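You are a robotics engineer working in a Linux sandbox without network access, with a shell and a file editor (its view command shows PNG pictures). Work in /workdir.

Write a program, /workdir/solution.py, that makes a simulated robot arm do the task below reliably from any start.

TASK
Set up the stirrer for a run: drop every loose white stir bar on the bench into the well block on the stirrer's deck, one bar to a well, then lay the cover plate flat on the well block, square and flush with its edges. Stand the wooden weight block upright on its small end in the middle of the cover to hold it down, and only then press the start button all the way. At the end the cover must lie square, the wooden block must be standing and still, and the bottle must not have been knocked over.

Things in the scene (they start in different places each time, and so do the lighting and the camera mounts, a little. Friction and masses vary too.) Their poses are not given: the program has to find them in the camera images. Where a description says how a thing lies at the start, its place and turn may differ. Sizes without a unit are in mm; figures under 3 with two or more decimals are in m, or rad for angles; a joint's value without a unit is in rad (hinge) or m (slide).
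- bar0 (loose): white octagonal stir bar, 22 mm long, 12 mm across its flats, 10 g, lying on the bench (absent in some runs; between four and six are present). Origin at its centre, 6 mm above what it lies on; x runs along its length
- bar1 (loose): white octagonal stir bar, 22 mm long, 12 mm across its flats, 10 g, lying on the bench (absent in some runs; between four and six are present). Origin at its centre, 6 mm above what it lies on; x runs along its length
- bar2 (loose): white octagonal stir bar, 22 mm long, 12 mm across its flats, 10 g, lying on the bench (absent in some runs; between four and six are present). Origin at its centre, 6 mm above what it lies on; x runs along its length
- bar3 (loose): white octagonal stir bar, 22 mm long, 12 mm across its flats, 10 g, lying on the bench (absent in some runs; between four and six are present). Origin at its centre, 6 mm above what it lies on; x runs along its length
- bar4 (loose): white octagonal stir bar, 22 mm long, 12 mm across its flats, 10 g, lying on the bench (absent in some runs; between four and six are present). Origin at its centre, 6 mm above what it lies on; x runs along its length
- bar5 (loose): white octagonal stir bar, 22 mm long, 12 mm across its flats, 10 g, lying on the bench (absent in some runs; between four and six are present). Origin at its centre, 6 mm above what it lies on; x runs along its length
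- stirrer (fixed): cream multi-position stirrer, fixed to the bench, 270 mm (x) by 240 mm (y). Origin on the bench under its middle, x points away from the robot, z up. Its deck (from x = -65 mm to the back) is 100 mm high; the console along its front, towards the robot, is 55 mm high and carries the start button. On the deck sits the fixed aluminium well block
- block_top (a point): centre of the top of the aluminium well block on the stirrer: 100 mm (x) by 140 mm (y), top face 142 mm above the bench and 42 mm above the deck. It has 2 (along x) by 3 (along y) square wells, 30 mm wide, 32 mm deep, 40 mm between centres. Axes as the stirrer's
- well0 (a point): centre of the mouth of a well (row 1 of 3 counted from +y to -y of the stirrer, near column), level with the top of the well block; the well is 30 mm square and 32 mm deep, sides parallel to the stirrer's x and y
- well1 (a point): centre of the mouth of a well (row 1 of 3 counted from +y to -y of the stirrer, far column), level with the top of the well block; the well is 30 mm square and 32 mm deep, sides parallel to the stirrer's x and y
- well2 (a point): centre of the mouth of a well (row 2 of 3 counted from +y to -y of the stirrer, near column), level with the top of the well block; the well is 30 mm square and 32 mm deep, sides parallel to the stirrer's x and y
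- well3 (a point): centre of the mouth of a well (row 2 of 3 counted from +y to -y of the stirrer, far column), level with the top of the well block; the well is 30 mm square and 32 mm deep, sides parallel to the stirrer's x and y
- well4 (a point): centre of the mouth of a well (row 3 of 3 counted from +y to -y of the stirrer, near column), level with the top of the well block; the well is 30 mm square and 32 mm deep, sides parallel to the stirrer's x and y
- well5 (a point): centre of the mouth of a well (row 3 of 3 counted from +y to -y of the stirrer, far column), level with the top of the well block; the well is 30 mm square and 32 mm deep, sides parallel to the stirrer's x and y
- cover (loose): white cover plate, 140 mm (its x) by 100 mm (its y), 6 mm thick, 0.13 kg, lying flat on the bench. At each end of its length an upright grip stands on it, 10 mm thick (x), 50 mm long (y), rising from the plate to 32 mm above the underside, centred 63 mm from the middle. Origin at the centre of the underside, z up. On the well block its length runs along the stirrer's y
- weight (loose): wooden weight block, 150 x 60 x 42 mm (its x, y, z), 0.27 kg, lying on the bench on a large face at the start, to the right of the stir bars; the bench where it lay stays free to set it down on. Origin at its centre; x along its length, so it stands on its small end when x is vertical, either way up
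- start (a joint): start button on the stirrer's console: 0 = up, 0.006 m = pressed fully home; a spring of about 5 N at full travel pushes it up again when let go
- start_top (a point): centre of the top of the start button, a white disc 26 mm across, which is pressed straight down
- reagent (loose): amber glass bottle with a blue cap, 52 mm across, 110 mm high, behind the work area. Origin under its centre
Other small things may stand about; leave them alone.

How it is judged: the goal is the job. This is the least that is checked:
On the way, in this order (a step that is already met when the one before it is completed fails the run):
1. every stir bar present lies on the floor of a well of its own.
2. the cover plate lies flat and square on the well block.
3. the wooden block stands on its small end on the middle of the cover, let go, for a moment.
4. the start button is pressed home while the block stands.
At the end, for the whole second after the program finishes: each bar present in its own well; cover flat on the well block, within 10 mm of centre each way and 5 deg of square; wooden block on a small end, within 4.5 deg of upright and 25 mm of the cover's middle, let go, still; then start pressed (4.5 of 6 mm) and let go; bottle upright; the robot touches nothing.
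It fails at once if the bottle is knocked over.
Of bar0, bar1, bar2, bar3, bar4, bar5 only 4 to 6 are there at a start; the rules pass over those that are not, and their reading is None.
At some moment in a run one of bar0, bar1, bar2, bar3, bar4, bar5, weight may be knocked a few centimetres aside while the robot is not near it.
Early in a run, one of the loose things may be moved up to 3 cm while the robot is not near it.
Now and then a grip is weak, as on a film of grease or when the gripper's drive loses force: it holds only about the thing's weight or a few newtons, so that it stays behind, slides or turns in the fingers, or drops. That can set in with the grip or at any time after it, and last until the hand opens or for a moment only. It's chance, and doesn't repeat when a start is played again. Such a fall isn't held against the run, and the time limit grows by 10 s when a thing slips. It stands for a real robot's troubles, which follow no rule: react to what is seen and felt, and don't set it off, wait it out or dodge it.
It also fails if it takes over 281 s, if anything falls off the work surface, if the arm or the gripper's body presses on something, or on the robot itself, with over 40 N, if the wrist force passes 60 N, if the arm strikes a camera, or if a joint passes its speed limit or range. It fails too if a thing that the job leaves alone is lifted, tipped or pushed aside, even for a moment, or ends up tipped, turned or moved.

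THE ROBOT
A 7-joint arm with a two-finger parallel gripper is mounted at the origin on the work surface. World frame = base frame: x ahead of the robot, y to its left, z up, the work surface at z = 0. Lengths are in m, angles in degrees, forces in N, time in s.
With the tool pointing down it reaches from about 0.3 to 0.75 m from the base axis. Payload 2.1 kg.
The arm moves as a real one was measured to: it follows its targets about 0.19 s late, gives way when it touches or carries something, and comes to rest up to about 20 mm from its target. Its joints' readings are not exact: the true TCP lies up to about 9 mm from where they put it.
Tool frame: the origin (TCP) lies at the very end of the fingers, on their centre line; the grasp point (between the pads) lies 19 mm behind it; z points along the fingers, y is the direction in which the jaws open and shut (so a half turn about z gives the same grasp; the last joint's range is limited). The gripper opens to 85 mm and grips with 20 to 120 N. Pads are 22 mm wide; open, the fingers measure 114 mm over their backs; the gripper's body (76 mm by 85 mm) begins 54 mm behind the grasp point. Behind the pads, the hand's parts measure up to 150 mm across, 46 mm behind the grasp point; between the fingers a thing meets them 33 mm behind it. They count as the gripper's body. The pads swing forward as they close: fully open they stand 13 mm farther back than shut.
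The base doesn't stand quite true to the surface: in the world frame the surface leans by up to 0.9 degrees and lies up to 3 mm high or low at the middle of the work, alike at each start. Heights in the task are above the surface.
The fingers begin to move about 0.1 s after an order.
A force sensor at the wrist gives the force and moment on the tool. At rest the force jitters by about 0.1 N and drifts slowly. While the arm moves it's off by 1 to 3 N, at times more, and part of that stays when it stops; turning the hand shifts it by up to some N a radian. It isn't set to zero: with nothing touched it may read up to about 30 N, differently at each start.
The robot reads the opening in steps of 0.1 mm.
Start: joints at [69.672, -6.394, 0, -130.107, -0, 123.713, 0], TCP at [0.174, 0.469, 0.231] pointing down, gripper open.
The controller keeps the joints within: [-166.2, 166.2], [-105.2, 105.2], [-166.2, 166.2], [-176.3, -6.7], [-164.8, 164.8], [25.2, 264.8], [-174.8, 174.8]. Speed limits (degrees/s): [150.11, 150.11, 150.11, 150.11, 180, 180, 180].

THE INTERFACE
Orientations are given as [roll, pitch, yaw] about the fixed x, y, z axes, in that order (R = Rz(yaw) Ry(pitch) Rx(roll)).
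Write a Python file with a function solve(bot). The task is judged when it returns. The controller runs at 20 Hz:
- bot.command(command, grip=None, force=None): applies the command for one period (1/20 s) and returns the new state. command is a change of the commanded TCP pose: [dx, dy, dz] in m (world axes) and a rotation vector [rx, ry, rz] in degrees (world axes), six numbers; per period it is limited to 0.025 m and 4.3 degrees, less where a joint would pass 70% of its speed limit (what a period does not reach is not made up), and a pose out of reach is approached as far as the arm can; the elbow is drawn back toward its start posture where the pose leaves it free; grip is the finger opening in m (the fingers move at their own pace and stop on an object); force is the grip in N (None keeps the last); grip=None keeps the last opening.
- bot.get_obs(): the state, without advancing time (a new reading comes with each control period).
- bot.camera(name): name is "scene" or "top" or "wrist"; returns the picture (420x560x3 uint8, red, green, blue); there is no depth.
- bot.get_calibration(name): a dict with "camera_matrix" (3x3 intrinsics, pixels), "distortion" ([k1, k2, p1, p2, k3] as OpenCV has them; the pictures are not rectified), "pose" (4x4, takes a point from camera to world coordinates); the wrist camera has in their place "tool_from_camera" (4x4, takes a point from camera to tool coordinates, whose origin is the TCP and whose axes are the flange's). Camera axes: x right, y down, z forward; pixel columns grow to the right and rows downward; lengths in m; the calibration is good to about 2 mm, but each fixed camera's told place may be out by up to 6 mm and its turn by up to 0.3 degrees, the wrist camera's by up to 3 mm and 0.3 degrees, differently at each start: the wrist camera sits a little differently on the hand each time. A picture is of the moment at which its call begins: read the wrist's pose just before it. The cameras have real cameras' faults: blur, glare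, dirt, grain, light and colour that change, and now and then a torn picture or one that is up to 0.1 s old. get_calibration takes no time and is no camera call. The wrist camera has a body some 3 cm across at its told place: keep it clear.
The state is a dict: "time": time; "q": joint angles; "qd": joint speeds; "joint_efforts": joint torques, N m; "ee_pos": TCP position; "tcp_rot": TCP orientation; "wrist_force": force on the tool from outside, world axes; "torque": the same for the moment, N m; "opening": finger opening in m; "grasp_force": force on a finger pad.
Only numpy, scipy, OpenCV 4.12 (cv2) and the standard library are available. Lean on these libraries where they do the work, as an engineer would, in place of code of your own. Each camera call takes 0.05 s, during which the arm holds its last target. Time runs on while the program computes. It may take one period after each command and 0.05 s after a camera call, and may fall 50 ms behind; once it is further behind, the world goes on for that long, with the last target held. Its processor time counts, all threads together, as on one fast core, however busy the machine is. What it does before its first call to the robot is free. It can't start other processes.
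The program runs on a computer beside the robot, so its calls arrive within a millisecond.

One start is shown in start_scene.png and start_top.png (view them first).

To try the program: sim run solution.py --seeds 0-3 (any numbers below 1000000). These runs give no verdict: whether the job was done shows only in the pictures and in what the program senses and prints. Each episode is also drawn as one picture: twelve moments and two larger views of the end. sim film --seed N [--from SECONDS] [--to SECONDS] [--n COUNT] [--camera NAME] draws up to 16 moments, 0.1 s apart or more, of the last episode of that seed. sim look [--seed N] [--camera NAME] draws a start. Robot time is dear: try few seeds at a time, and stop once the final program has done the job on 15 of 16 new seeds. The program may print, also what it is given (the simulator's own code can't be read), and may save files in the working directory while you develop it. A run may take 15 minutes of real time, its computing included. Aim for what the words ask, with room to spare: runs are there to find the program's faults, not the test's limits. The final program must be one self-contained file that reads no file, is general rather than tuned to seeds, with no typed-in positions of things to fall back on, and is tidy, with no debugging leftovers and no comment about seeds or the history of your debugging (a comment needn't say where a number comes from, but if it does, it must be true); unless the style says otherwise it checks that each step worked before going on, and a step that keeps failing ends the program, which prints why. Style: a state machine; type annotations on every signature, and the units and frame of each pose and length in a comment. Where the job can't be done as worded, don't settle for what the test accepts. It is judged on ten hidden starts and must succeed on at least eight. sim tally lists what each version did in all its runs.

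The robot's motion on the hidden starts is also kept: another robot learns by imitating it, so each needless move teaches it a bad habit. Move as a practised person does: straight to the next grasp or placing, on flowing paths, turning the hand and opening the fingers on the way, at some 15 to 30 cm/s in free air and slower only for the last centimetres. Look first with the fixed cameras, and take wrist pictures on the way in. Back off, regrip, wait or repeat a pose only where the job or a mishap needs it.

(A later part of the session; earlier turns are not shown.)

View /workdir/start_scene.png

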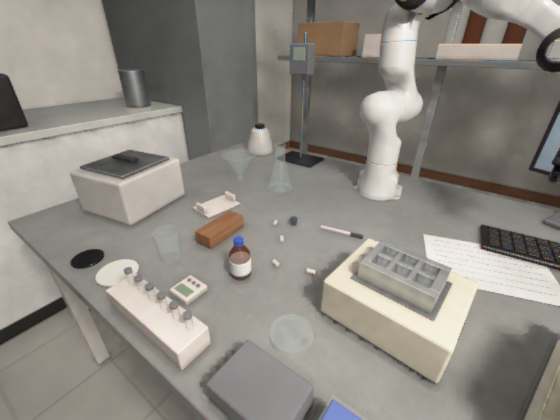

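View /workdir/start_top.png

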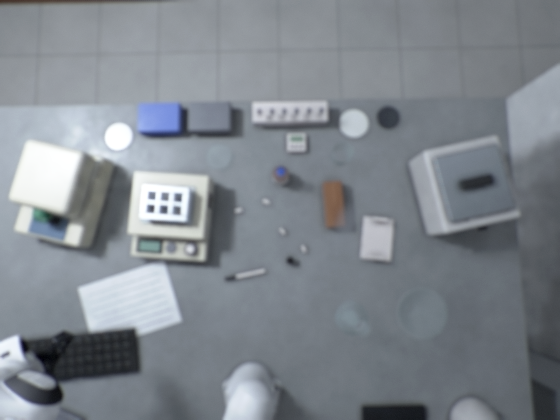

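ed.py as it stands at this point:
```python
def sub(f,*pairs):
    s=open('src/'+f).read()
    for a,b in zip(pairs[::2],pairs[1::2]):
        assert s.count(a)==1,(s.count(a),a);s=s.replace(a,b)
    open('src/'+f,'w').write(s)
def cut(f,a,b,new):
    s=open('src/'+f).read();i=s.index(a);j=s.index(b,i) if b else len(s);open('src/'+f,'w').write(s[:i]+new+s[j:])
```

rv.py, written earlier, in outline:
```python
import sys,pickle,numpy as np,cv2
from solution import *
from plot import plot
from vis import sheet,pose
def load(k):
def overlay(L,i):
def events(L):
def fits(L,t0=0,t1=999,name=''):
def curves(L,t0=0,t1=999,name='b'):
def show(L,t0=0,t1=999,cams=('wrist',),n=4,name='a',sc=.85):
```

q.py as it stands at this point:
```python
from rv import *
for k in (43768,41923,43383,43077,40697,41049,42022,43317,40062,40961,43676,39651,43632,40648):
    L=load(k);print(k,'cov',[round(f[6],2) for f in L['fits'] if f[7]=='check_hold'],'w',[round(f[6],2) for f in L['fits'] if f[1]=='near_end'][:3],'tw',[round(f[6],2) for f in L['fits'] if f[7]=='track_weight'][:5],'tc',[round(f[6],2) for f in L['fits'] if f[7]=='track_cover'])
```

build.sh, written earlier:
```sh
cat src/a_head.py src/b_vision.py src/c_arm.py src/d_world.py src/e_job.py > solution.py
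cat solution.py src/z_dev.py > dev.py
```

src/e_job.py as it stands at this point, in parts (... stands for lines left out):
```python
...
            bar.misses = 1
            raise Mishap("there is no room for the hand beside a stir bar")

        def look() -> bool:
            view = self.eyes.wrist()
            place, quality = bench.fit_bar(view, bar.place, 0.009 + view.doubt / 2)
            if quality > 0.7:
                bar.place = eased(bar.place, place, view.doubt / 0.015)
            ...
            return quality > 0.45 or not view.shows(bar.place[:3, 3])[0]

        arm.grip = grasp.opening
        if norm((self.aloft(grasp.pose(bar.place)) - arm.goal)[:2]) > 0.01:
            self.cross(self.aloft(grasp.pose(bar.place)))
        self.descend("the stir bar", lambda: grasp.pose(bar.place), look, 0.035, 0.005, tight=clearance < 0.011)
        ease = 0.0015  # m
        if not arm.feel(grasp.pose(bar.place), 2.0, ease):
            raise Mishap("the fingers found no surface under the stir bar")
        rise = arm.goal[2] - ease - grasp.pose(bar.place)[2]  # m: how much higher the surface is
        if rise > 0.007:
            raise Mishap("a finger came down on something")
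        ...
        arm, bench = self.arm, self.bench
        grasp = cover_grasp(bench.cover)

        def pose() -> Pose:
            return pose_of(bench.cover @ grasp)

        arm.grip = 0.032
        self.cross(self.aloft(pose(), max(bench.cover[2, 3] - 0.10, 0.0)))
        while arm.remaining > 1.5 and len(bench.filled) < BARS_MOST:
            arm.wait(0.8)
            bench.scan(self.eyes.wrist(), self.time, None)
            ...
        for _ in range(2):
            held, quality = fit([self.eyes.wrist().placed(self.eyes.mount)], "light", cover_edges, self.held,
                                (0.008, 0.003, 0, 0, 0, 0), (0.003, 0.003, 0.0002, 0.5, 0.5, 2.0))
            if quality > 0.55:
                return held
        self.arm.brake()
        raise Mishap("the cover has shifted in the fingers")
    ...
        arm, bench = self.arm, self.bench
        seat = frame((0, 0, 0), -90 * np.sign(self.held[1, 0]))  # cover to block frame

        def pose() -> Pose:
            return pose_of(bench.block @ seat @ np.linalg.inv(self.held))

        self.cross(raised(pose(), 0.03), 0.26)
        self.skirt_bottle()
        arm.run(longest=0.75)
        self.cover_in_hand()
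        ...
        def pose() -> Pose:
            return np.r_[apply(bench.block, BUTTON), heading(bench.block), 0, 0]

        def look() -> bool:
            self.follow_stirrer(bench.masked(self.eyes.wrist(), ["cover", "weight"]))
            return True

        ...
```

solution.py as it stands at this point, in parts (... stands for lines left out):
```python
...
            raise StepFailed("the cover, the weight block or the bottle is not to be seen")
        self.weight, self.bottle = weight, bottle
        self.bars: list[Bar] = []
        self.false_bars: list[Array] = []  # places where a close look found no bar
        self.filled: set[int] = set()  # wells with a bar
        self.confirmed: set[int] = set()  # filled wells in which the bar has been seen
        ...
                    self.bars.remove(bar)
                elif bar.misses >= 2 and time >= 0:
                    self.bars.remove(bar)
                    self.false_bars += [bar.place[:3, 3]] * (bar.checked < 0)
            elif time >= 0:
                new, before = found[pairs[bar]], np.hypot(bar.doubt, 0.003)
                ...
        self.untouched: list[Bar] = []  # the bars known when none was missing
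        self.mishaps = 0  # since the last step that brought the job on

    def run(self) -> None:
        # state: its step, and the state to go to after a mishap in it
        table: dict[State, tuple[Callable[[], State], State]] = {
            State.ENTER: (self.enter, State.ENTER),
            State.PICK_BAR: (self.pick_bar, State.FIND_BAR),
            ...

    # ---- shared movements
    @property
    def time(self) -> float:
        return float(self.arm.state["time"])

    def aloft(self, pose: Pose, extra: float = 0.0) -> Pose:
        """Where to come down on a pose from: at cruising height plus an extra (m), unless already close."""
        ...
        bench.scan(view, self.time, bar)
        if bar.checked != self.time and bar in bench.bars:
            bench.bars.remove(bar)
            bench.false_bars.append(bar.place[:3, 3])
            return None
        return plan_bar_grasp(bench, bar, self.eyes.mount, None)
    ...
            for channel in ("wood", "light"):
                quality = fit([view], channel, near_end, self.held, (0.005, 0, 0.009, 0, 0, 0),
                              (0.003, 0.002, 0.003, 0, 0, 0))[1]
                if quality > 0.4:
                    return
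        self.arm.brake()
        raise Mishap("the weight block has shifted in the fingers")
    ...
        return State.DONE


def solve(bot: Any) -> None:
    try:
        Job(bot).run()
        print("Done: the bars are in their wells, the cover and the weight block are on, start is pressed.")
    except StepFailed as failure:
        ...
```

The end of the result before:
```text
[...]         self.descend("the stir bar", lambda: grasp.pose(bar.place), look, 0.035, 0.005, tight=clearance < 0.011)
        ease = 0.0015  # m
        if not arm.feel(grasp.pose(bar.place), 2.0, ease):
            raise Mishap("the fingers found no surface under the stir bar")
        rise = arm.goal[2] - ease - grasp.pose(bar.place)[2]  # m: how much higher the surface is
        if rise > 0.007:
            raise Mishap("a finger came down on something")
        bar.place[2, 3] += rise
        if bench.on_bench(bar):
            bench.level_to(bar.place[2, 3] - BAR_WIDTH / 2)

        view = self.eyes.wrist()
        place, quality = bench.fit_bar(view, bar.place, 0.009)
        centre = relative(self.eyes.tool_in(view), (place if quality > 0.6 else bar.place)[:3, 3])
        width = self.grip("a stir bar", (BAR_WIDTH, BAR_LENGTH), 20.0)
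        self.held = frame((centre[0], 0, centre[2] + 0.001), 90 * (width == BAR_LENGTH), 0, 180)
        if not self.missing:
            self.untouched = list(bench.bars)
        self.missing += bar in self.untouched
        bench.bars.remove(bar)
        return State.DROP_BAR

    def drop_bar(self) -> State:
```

```bash
cd /workdir && for x in "d_world.py 76" "d_world.py 114" "d_world.py 164" "d_world.py 186" "d_world.py 193" "d_world.py 194" "d_world.py 328" "e_job.py 32" "e_job.py 272" "e_job.py 469"; do set -- $x; sed -n "$2p" src/$1; done
cat > e17.py <<'E'
from ed import *
sub('e_job.py',"if quality > 0.55:\n                return held","if quality > 0.45:\n                return held",
"""        self.descend("the stir bar", lambda: grasp.pose(bar.place), look, 0.035, 0.005, tight=clearance < 0.011)
        ease = 0.0015  # m
        if not arm.feel(grasp.pose(bar.place), 2.0, ease):""","""        self.descend("the stir bar", pose, look, 0.035, 0.005, tight=clearance < 0.011)
        ease = 0.0015  # m
        if not arm.feel(pose(), 2.0, ease):""",
"ease - grasp.pose(bar.place)[2]","ease - pose()[2]",
"""        if norm((self.aloft(grasp.pose(bar.place)) - arm.goal)[:2]) > 0.01:
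            self.cross(self.aloft(grasp.pose(bar.place)))
""","""        if norm((self.aloft(pose()) - arm.goal)[:2]) > 0.01:
            self.cross(self.aloft(pose()))
""",
"""        def look() -> bool:
            view = self.eyes.wrist()
            place""","""        def pose() -> Pose:
            return grasp.pose(bar.place)

        def look() -> bool:
            view = self.eyes.wrist()
            place""")
E
python3 e17.py; sh build.sh; sim run dev.py --seeds 0,17 | grep -v drawn
```

```text
        for thing in [self.block, self.block_afar, self.cover, self.weight] + [bar.place for bar in self.bars]:
        return balls[(np.linalg.norm(balls[:, :2] - near[:2], axis=1) < 0.13) & (balls[:, 2] > near[2] - 0.003)]
        found = [place for place in found if all(norm(place[:3, 3] - other) > 0.02 for other in self.false_bars)]
            weight, quality = fit([view], "wood", WEIGHT.outline, self.weight, level(0.02, 6), level(0.005, 2))
        edge = np.array([view.on_level(pixel, self.height) for pixel in itertools.product((0, 559), (0, 320))])
        low, high = np.maximum(edge.min(0)[:2], SEARCH_AREA[::2]), np.minimum(edge.max(0)[:2], SEARCH_AREA[1::2])
        pose[:3] = bar[:3, 3] + apply(frame((0, 0, 0), pose[3]), (self.shift - slide, 0, -BAR_WIDTH / 2 - tips[:, 2].min()))
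            block = fit([view], "light", stirrer_edges, self.bench.block, level(0.01, 0), level(0.005, 0.3))[0]
        self.descend("the stir bar", lambda: grasp.pose(bar.place), look, 0.035, 0.005, tight=clearance < 0.011)
            seen = self.follow_stirrer(view.without([apply(cover, corners(box)) for box in [PLATE] + GRIPS], 6))
seed 0: ran (70.85 s, 0.85 s of it while the program computed)
  peaks (forces smoothed over 0.04 s; joint_speed as a share of its limit): {'wrist_N': 15.64, 'joint_speed': 0.55}
  printed:
    Done: the bars are in their wells, the cover and the weight block are on, start is pressed.
    key 41726 filled 6
seed 17: ran (64.67 s, 0.72 s of it while the program computed)
  peaks (forces smoothed over 0.04 s; joint_speed as a share of its limit): {'wrist_N': 15.62, 'joint_speed': 0.51}
  printed:
    Done: the bars are in their wells, the cover and the weight block are on, start is pressed.
    key 43768 filled 5
2 run
```

```bash
cd /workdir && cat > q.py <<'E'
from rv import *
rows=[]
for k in (41726,43768):
    L=load(k);O=L['obs'];t=np.array([o[0]['time'] for o in O]);P=np.array([o[0]['ee_pos'] for o in O]);S=[o[4] for o in O]
    te=[e[0] for e in L['ev'] if 'feel' in e[1] and S[min(np.searchsorted(t,e[0]-.1),len(S)-1)]=='lay_cover']
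    m=(t>te[0]-2)&(t<te[0]+.3);g=np.arange(te[0]-2,te[0]+.3,.025);rows.append(cv2.resize(plot(np.stack([np.interp(g,t[m],(P[m,i]-P[m,i][-1])*1000*(1,1,.3)[i]) for i in range(3)],1),6),(800,200)))
    f=[f for f in L['fits'] if f[7]=='track_cover' and L['pics'][f[0]][3]=='lay_cover'][-1];b=[g for g in L['fits'] if g[0]==f[0] and g[1]=='stirrer_edges'][0];print(k,pose(np.linalg.inv(b[5])@f[5]),round(f[6],2),[round(f[6],2) for f in L['fits'] if f[7]=='cover_in_hand'],[round(f[6],2) for f in L['fits'] if f[1]=='near_end']);fits(L,0,3.2,'stirrer');fits(L,55,99,'outline')
    print(' | '.join('%.1f %s'%e for e in L['ev'] if 'plan' not in e[1]))
curves(L,0,8,'c');cv2.imwrite('pics/b.png',np.vstack([np.hstack(rows),cv2.imread('pics/c.png')]))
E
python3 q.py; ls -t pics/film_* | head -2
```

View /workdir/pics/b.png

```text
41726 [ 2.1  0.9  1.6 90.3  0.  -1. ] 0.96 [0.83, 0.88] [0.47]
5 0.25 find_stirrer stirrer_edges [593.8 226.6 142.  -10.6   0.    0. ] d [-4.2  0.6  0.   0.   0.   1.4] 0.83
5 0.25 __init__ stirrer_edges [600.  227.8 142.  -10.6   0.    0. ] d [6.2 1.2 0.  0.  0.  0. ] 0.88
5 0.25 __init__ stirrer_edges [590.8 226.5 142.  -10.4   0.    0. ] d [-3.1 -0.1  0.   0.   0.   0.2] 0.98
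8 2.41 track_stirrer stirrer_edges [600.2 221.5 140.8  -9.7   0.   -0.2] d [ 6.4 -5.1 -1.2 -0.1  0.   0.9] 0.89
9 2.61 track_stirrer stirrer_edges [612.7 206.2 140.3 -12.1  -0.3  -0.3] d [ 18.9 -20.4  -1.7  -0.3  -0.2  -1.4] 0.89
79 56.08 track_weight outline_and_ends [ 515.7 -248.9   18.6 -158.     0.4    0.1] d [-1.4  3.  -1.3  0.1 -0.4  1.2] 0.99
80 56.58 track_weight outline_and_ends [ 514.8 -245.9   15.4 -158.7    0.4    0.3] d [-1.   3.  -3.2 -0.2 -0.  -0.7] 0.97
81 57.33 track_weight outline_and_ends [ 515.2 -243.9   17.3 -158.9    0.3    0.5] d [ 0.4  2.   1.9 -0.2 -0.  -0.2] 0.97
82 58.02 track_weight outline_and_ends [ 515.3 -243.6   18.2 -158.7    0.3    0.7] d [ 0.1  0.3  0.9 -0.2 -0.   0.1] 0.96
85 62.73 upright_weight outline [599.5 208.5 249.   -0.5 -88.9  82.7] d [  1.4 -11.6   4.1   1.    1.1   0.8] 1.00
89 67.58 upright_weight outline [ 600.3  221.7  224.4 -145.   -89.  -133.8] d [ 0.1  0.2  2.6  0.5 -0.8  0.5] 0.97
91 69.33 upright_weight outline [ 600.2  222.1  224.6 -158.1  -89.1 -120.5] d [-0.   0.6  2.8  0.3 -0.9  0.7] 0.97
0.3 enter | 2.7 pick_bar | 5.9 feel True at [ 0.4706  0.0604 -0.0021] dz -0.3 | 6.2 drop_bar | 9.1 pick_bar | 12.6 feel True at [ 0.4714  0.0007 -0.0021] dz 0.0 | 12.9 drop_bar | 15.7 pick_bar | 19.2 feel True at [ 0.5278 -0.0322 -0.001 ] dz 1.0 | 19.6 drop_bar | 22.3 pick_bar | 26.2 feel True at [ 0.6676 -0.1126  0.0008] dz 1.8 | 26.6 drop_bar | 30.1 pick_bar | 33.8 feel True at [ 0.5253 -0.1496  0.0018] dz -2.0 | 34.2 drop_bar | 37.1 pick_bar | 41.2 feel True at [ 0.6929 -0.1673  0.0019] dz 3.0 | 41.6 drop_bar | 44.9 pick_bar | 44.9 check_wells | 44.9 pick_cover | 49.4 lay_cover | 53.9 feel True at [0.5905 0.158  0.1484] dz 1.5 | 54.2 pick_weight | 58.4 stand_weight | 63.8 feel True at [0.601  0.2444 0.21  ] dz -6.6 | 64.2 press_start
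43768 [ 2.2 -1.2 -1.4 89.4  0.2 -0.5] 0.89 [0.93, 0.98] [0.8]
5 0.25 find_stirrer stirrer_edges [600.4 244.1 142.   -6.6   0.    0. ] d [14.4 -2.9  0.   0.   0.   1.4] 0.81
5 0.25 __init__ stirrer_edges [588.9 246.5 142.   -6.6   0.    0. ] d [-11.4   2.3   0.    0.    0.    0. ] 0.94
5 0.25 __init__ stirrer_edges [602.7 243.7 142.   -6.5   0.    0. ] d [ 2.4 -0.4  0.   0.   0.   0.1] 0.99
8 2.41 track_stirrer stirrer_edges [600.5 236.6 139.7  -6.2   0.   -0.1] d [ 0.1 -7.5 -2.3 -0.1  0.   0.4] 0.96
9 2.61 track_stirrer stirrer_edges [599.9 235.6 139.7  -6.1  -0.3  -0.2] d [-0.5 -8.5 -2.3 -0.3 -0.3  0.5] 0.93
76 56.37 upright_weight outline [ 600.9  223.1  243.7 -163.9   89.   -69.8] d [  2.7 -11.7   0.7   0.7   0.9   1.2] 0.95
80 61.37 upright_weight outline [600.6 235.6 219.4  38.9  89.3 134.9] d [ 0.  -1.  -1.3  0.5 -0.6 -0.3] 0.73
82 63.17 upright_weight outline [600.4 236.  219.1  37.3  89.3 132.5] d [-0.2 -0.6 -1.6  0.4 -0.6  0.4] 0.78
0.3 enter | 2.7 pick_bar | 5.5 feel True at [ 0.428   0.0729 -0.0027] dz 0.3 | 5.8 drop_bar | 8.6 pick_bar | 11.9 feel True at [ 0.5391  0.0018 -0.001 ] dz 1.6 | 12.3 drop_bar | 15.4 pick_bar | 19.2 feel True at [ 0.6485 -0.1102  0.0008] dz 1.8 | 19.6 drop_bar | 22.8 pick_bar | 26.7 feel True at [ 0.4477 -0.1118 -0.0018] dz -2.6 | 27.0 drop_bar | 30.1 pick_bar | 33.9 feel True at [ 5.332e-01 -1.887e-01 -3.000e-04] dz 1.5 | 34.2 drop_bar | 37.5 pick_bar | 37.5 check_wells | 37.5 pick_cover | 42.1 lay_cover | 47.7 feel True at [0.6092 0.2971 0.15  ] dz -0.4 | 48.0 pick_weight | 52.6 stand_weight | 57.6 feel True at [0.5987 0.2594 0.2114] dz -6.5 | 58.0 press_start
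pics/film_61_17.png
pics/film_61_0.png
```

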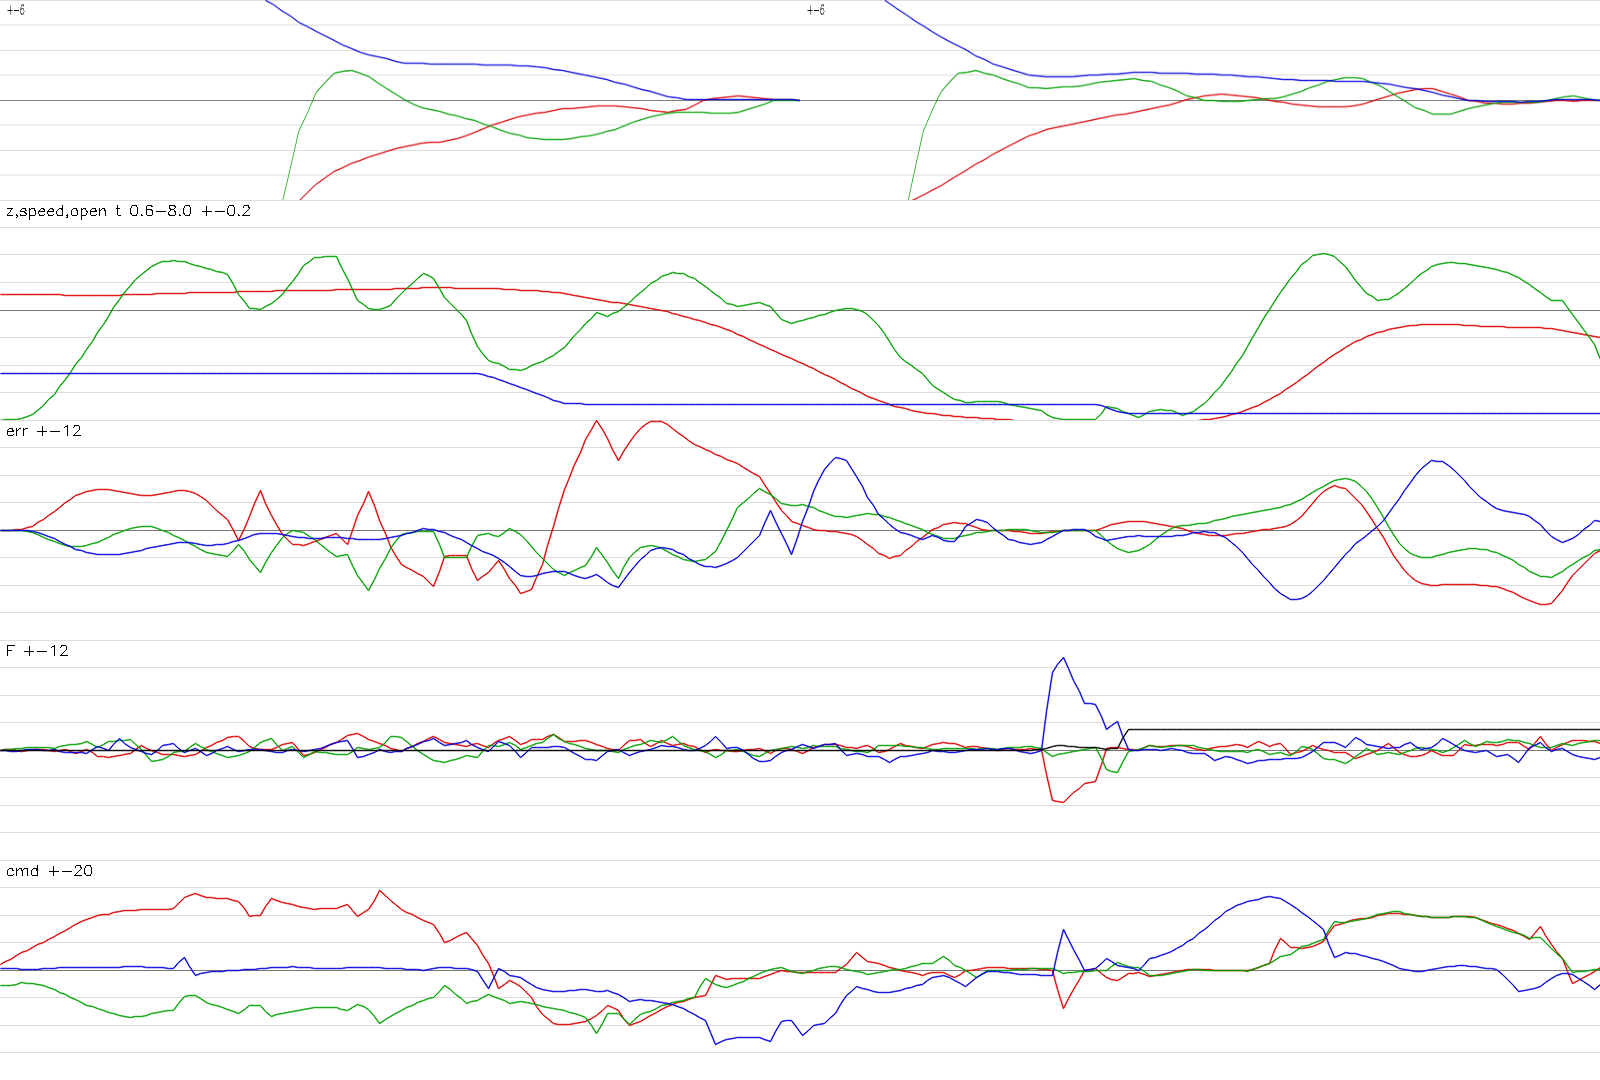

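```bash
cd /workdir && cat > e18.py <<'E'
from ed import *
sub('d_world.py',
"        for thing in [self.block, self.block_afar, self.cover, self.weight] + [bar.place for bar in self.bars]:","        for thing in [self.block, self.block_afar, self.cover, self.weight, *(b.place for b in self.bars)]:",
"        return balls[(np.linalg.norm(balls[:, :2] - near[:2], axis=1) < 0.13) & (balls[:, 2] > near[2] - 0.003)]",
"        close = np.linalg.norm(balls[:, :2] - near[:2], axis=1) < 0.13\n        return balls[close & (balls[:, 2] > near[2] - 0.003)]",
"found if all(norm(place[:3, 3] - other) > 0.02 for other in self.false_bars)]","found if all(apart(place, other) > 0.02 for other in self.false_bars)]",
"self.false_bars: list[Array]","self.false_bars: list[Frame]","self.false_bars += [bar.place[:3, 3]] *","self.false_bars += [bar.place] *",
"WEIGHT.outline, self.weight, level(0.02, 6), level(0.005, 2))","WEIGHT.outline, self.weight, level(0.02, 6),\n                                  level(0.005, 2))",
"""        edge = np.array([view.on_level(pixel, self.height) for pixel in itertools.product((0, 559), (0, 320))])
        low, high = np.maximum(edge.min(0)[:2], SEARCH_AREA[::2]), np.minimum(edge.max(0)[:2], SEARCH_AREA[1::2])
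""","""        above_hand = itertools.product((0, 559), (0, 320))  # pixels
        edge = np.array([view.on_level(pixel, self.height)[:2] for pixel in above_hand])
        low, high = np.maximum(edge.min(0), SEARCH_AREA[::2]), np.minimum(edge.max(0), SEARCH_AREA[1::2])
""",
"        pose[:3] = bar[:3, 3] + apply(frame((0, 0, 0), pose[3]), (self.shift - slide, 0, -BAR_WIDTH / 2 - tips[:, 2].min()))",
"        offset = self.shift - slide, 0, -BAR_WIDTH / 2 - tips[:, 2].min()  # m, in the yawed axes\n        pose[:3] = apply(frame(bar[:3, 3], pose[3]), offset)")
sub('e_job.py',"bench.false_bars.append(bar.place[:3, 3])","bench.false_bars.append(bar.place)",
"""            block = fit([view], "light", stirrer_edges, self.bench.block, level(0.01, 0), level(0.005, 0.3))[0]
""","""            # The two fixed cameras are made to agree on where the well block is.
            block, _ = fit([view], "light", stirrer_edges, self.bench.block, level(0.01, 0),
                           level(0.005, 0.3))
""",
"""            seen = self.follow_stirrer(view.without([apply(cover, corners(box)) for box in [PLATE] + GRIPS], 6))
""","""            solids = [apply(cover, corners(box)) for box in [PLATE] + GRIPS]
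            seen = self.follow_stirrer(view.without(solids, 6))
""","if quality > 0.4:\n","if quality > 0.35:\n",
"""    def run(self) -> None:
        # state""","""    def run(self) -> None:
        \"\"\"Step through the states; too many mishaps without progress end the job.\"\"\"
        # state""",
"""    def time(self) -> float:
""","""    def time(self) -> float:
        \"\"\"Robot time, s.\"\"\"
""",
"""def solve(bot: Any) -> None:
""","""def solve(bot: Any) -> None:
    \"\"\"Do the job, or print why it could not be done.\"\"\"
""")
E
python3 e18.py; sh build.sh; awk 'length>110{print FILENAME": "FNR": "length}' solution.py; python3 -m pyflakes solution.py; python3 - <<'E'
import ast,re
s=open('solution.py').read();T=ast.parse(s)
for n in ast.walk(T):
    if isinstance(n,ast.FunctionDef):
        if n.returns is None or any(a.annotation is None and a.arg!='self' for a in n.args.args): print('ann',n.name)
    if isinstance(n,(ast.FunctionDef,ast.ClassDef)) and len(re.findall(r'\b'+n.name+r'\b',s))<2: print('unused',n.name)
for c in set(re.findall(r'\b[A-Z][A-Z_]{2,}\b',s)):
    if len(re.findall(r'\b'+c+r'\b',s))<2: print('const',c)
print(len(s.splitlines()),re.findall(r'seed|debug|open\(',s))
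E
sim run solution.py --seeds 100-107
```

```text
const MORPH_TOPHAT
const RETR_EXTERNAL
const CHAIN_APPROX_NONE
const INTER_NEAREST
const MORPH_ELLIPSE
const TM_CCOEFF_NORMED
const ZYX
2074 []
seed 100: ran (81.69 s, 0.69 s of it while the program computed)
  peaks (forces smoothed over 0.04 s; joint_speed as a share of its limit): {'wrist_N': 15.99, 'joint_speed': 0.45}
  printed:
    25.5 s, DROP_BAR: the grip on a stir bar gave way
    44.3 s, DROP_BAR: the grip on a stir bar gave way
    48.1 s, DROP_BAR: the grip on a stir bar gave way
    Done: the bars are in their wells, the cover and the weight block are on, start is pressed.
seed 101: ran (61.53 s, 0.53 s of it while the program computed)
  peaks (forces smoothed over 0.04 s; joint_speed as a share of its limit): {'wrist_N': 16.47, 'joint_speed': 0.43}
  printed:
    27.7 s, DROP_BAR: the grip on a stir bar gave way
    Done: the bars are in their wells, the cover and the weight block are on, start is pressed.
seed 102: ran (59.88 s, 0.53 s of it while the program computed)
  peaks (forces smoothed over 0.04 s; joint_speed as a share of its limit): {'wrist_N': 15.9, 'joint_speed': 0.52}
  printed:
    Done: the bars are in their wells, the cover and the weight block are on, start is pressed.
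seed 103: ran (66.76 s, 0.61 s of it while the program computed)
  peaks (forces smoothed over 0.04 s; joint_speed as a share of its limit): {'wrist_N': 17.2, 'joint_speed': 0.45}
  printed:
    Done: the bars are in their wells, the cover and the weight block are on, start is pressed.
seed 104: ran (66.69 s, 0.54 s of it while the program computed)
  peaks (forces smoothed over 0.04 s; joint_speed as a share of its limit): {'wrist_N': 16.71, 'joint_speed': 0.35}
  printed:
    12.8 s, DROP_BAR: the grip on a stir bar gave way
    16.7 s, DROP_BAR: the grip on a stir bar gave way
    Done: the bars are in their wells, the cover and the weight block are on, start is pressed.
seed 105: ran (91.6 s, 0.65 s of it while the program computed)
  peaks (forces smoothed over 0.04 s; joint_speed as a share of its limit): {'wrist_N': 47.56, 'joint_speed': 0.45}
  printed:
    6.4 s, DROP_BAR: the grip on a stir bar gave way
    75.2 s, PRESS_START: the weight block does not stand on the cover
    85.8 s, PRESS_START: the hand ran into something
    88.2 s, FIND_WEIGHT: the weight block can't be found
    88.9 s, FIND_WEIGHT: the weight block can't be found
    89.6 s, FIND_WEIGHT: the weight block can't be found
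    90.3 s, FIND_WEIGHT: the weight block can't be found
    Stopped: FIND_WEIGHT keeps failing: the weight block can't be found
seed 106: ran (68.3 s, 0.6 s of it while the program computed)
  peaks (forces smoothed over 0.04 s; joint_speed as a share of its limit): {'wrist_N': 16.3, 'joint_speed': 0.56}
  printed:
    Done: the bars are in their wells, the cover and the weight block are on, start is pressed.
seed 107: ran (57.37 s, 0.52 s of it while the program computed)
  peaks (forces smoothed over 0.04 s; joint_speed as a share of its limit): {'wrist_N': 16.93, 'joint_speed': 0.46}
  printed:
    Done: the bars are in their wells, the cover and the weight block are on, start is pressed.
seed 100 drawn, picture: /workdir/pics/film_69_100.png
seed 101 drawn, picture: /workdir/pics/film_69_101.png
seed 102 drawn, picture: /workdir/pics/film_69_102.png
seed 103 drawn, picture: /workdir/pics/film_69_103.png
seed 104 drawn, picture: /workdir/pics/film_69_104.png
seed 105 drawn, picture: /workdir/pics/film_69_105.png
seed 106 drawn, picture: /workdir/pics/film_69_106.png
seed 107 drawn, picture: /workdir/pics/film_69_107.png
8 run
```

View /workdir/pics/film_69_105.png

```bash
cd /workdir && sim film --seed 105 --from 69 --to 88 --n 16 --camera scene; sim film --seed 105 --from 73 --to 88 --n 16 --camera top
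```

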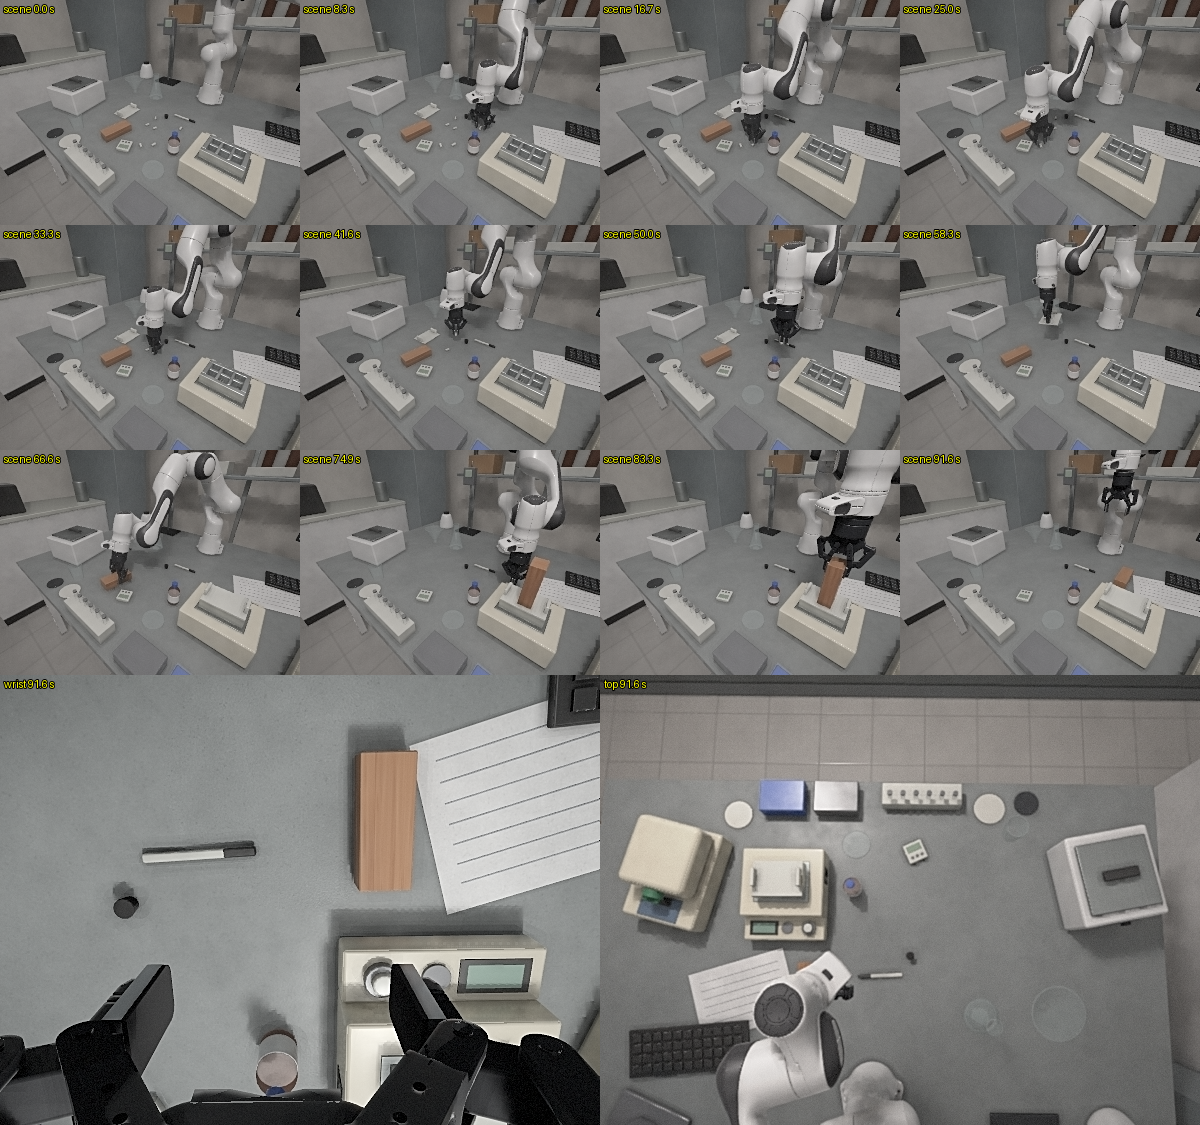

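```text
picture: /workdir/pics/part_0_105.png
picture: /workdir/pics/part_1_105.png
```

View /workdir/pics/part_0_105.png

```bash
cd /workdir && sim run dev.py --seeds 105 | tee o.txt; K=$(grep -o 'key [0-9]*' o.txt | cut -d' ' -f2); cat > q.py <<E
from rv import *
out=[];L=load($K)
for j,nm,ch,cams,g,T,q,c in [f for f in L['fits'] if f[7]=='upright_weight'][:6]:
    vs=[View(L['pics'][jj][2],L['cal'][n],cam) for jj,n,cam in((j-1,'top',cams[0]),(j,'scene',cams[1]))]
    o=L['pics'][j][1];a=Arm.__new__(Arm);a.state=o;vs=[v.without(a.hand_solids(),1) for v in vs]
    print('  ',L['pics'][j][3],'q %.2f'%q,'ov',[round(wood_overlap(v,wood_mask(v),T),2) for v in vs],np.round(twist(T,g)[:3]*1000,1),'slant %.1f'%slant(T[:3,0]),relative(L['pics'][j][4]['block'],T[:3,3]))
    for v in vs:
        u=tuple(map(float,v.project(T[:3,3])));im=v.image.copy();m=wood_mask(v)*255;m[v.hidden>0]=80
        for p in v.project(apply(T,WEIGHT.outline(relative(T,v.camera[:3,3]))[:,:3])): im[int(p[1]+.5),int(p[0]+.5)]=(0,255,0)
        w=np.uint8(np.clip(v.wood*300+40,0,255))
        out+=[cv2.resize(cv2.getRectSubPix(x,(130,130),u),(300,300)) for x in(im,np.dstack([w]*3),np.dstack([m]*3))]
sheet(out,6,'a');fits(L,55,99)
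E
python3 q.py | grep -v locate_cover
```

View /workdir/pics/a.png

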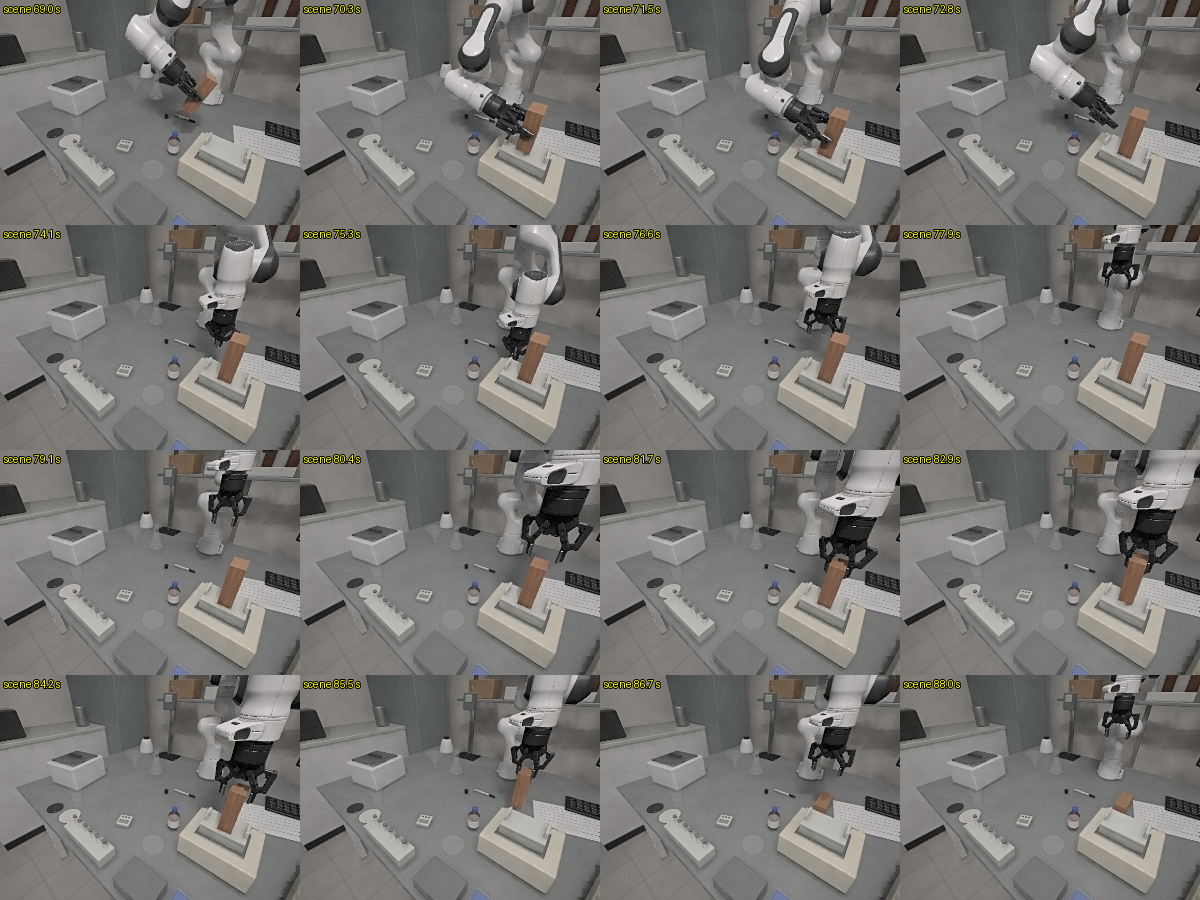

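```text
seed 105: ran (78.83 s, 0.83 s of it while the program computed)
  peaks (forces smoothed over 0.04 s; joint_speed as a share of its limit): {'wrist_N': 16.82, 'joint_speed': 0.41}
  printed:
    28.4 s, DROP_BAR: the grip on a stir bar gave way
    Done: the bars are in their wells, the cover and the weight block are on, start is pressed.
    key 40574 filled 6
seed 105 drawn, picture: /workdir/pics/film_70_105.png
1 run
   stand_weight q 0.71 ov [np.float64(0.72), np.float64(0.84)] [26.6 -6.7 12.3] slant 0.5 [ 0.0233 -0.0056  0.1166]
   press_start q 0.76 ov [np.float64(0.77), np.float64(0.91)] [-8.4  1.7  8.8] slant 1.0 [-0.0051 -0.0001  0.0911]
   press_start q 0.70 ov [np.float64(0.76), np.float64(0.92)] [-10.    1.4   7.9] slant 0.6 [-0.0067 -0.0003  0.0903]
83 55.65 track_cover cover_edges [ 485.7 -352.2    0.2    3.1    0.    -0.4] d [ 0.5  2.6  0.1 -0.2 -0.   0.2] 0.96
84 57.25 cover_in_hand cover_edges [  -0.3   62.7    9.6  -90.3    0.2 -179.7] d [-0.3 -0.3 -0.   0.  -0.1 -0.4] 1.00
85 58.95 cover_in_hand cover_edges [  -0.    63.     9.6  -89.4    0.1 -179.9] d [-0.1 -0.1  0.  -0.   0.1  0.5] 0.97
86 60.20 track_stirrer stirrer_edges [602.2 263.9 137.    0.6   0.5   0.1] d [ 2.9 -0.2 -0.6  0.1  0.5 -0.1] 0.86
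87 60.50 track_stirrer stirrer_edges [602.2 263.6 138.    0.7   0.5   0.1] d [ 1.9 -0.5  0.6  0.1  0.5 -0. ] 0.90
88 60.80 track_stirrer stirrer_edges [602.2 263.5 137.9   0.9   0.4   0.1] d [ 0.2 -0.2  0.   0.1  0.4  0.2] 0.93
89 62.05 track_stirrer stirrer_edges [601.8 263.6 137.1   1.    0.4   0. ] d [-0.3  0.1 -0.7  0.   0.4  0.1] 0.95
89 62.05 track_cover cover_edges [603.5 262.7 138.4  91.5   0.4  -0.3] d [-0.2  0.4 -1.4 -0.  -0.   0.7] 0.97
90 64.35 track_weight outline_and_ends [ 676.2 -239.7   17.8   -8.7   -0.3   -0.1] d [ -7.  -10.9  -0.9  -0.1  -0.3   0.8] 0.94
91 64.85 track_weight outline_and_ends [ 672.1 -236.7   20.4   -8.7   -0.4   -0.1] d [-4.1  3.1  2.7 -0.1 -0.1 -0. ] 0.99
92 65.60 track_weight outline_and_ends [ 673.3 -234.1   19.8   -8.9   -0.8   -0.2] d [ 1.2  2.6 -0.7 -0.1 -0.4 -0.2] 0.97
93 66.20 track_weight outline_and_ends [ 673.4 -233.7   19.6   -9.2   -0.9   -0.3] d [ 0.1  0.3 -0.1 -0.1 -0.1 -0.3] 0.94
94 68.85 check_weight_hold near_end [ -0.8   0.5 -16.7  -0.  -15.  180. ] d [-1.1  0.5 -4.1  0.   0.   0. ] 0.62
96 70.35 upright_weight outline [625.2 258.4 253.8  -6.2  89.5  81.2] d [26.6 -6.7 12.3  1.1 -0.6  1.1] 0.71
97 74.40 track_stirrer stirrer_edges [598.1 263.5 137.    0.9   0.2  -0. ] d [-3.7 -0.1 -0.2 -0.   0.2 -0.1] 0.94
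98 75.15 track_stirrer stirrer_edges [595.5 269.5 139.3   1.8   0.1   0. ] d [-5.1  5.9  2.2  0.   0.1  0.9] 1.00
100 75.50 upright_weight outline [592.7 266.6 229.5 -41.4  89.   51.4] d [-8.4  1.7  8.8 -0.6 -0.8 -3.7] 0.76
102 77.30 upright_weight outline [591.2 266.3 228.6 -97.2  89.4  -4.1] d [-10.    1.4   7.9  -0.6   0.1  -4. ] 0.70
```

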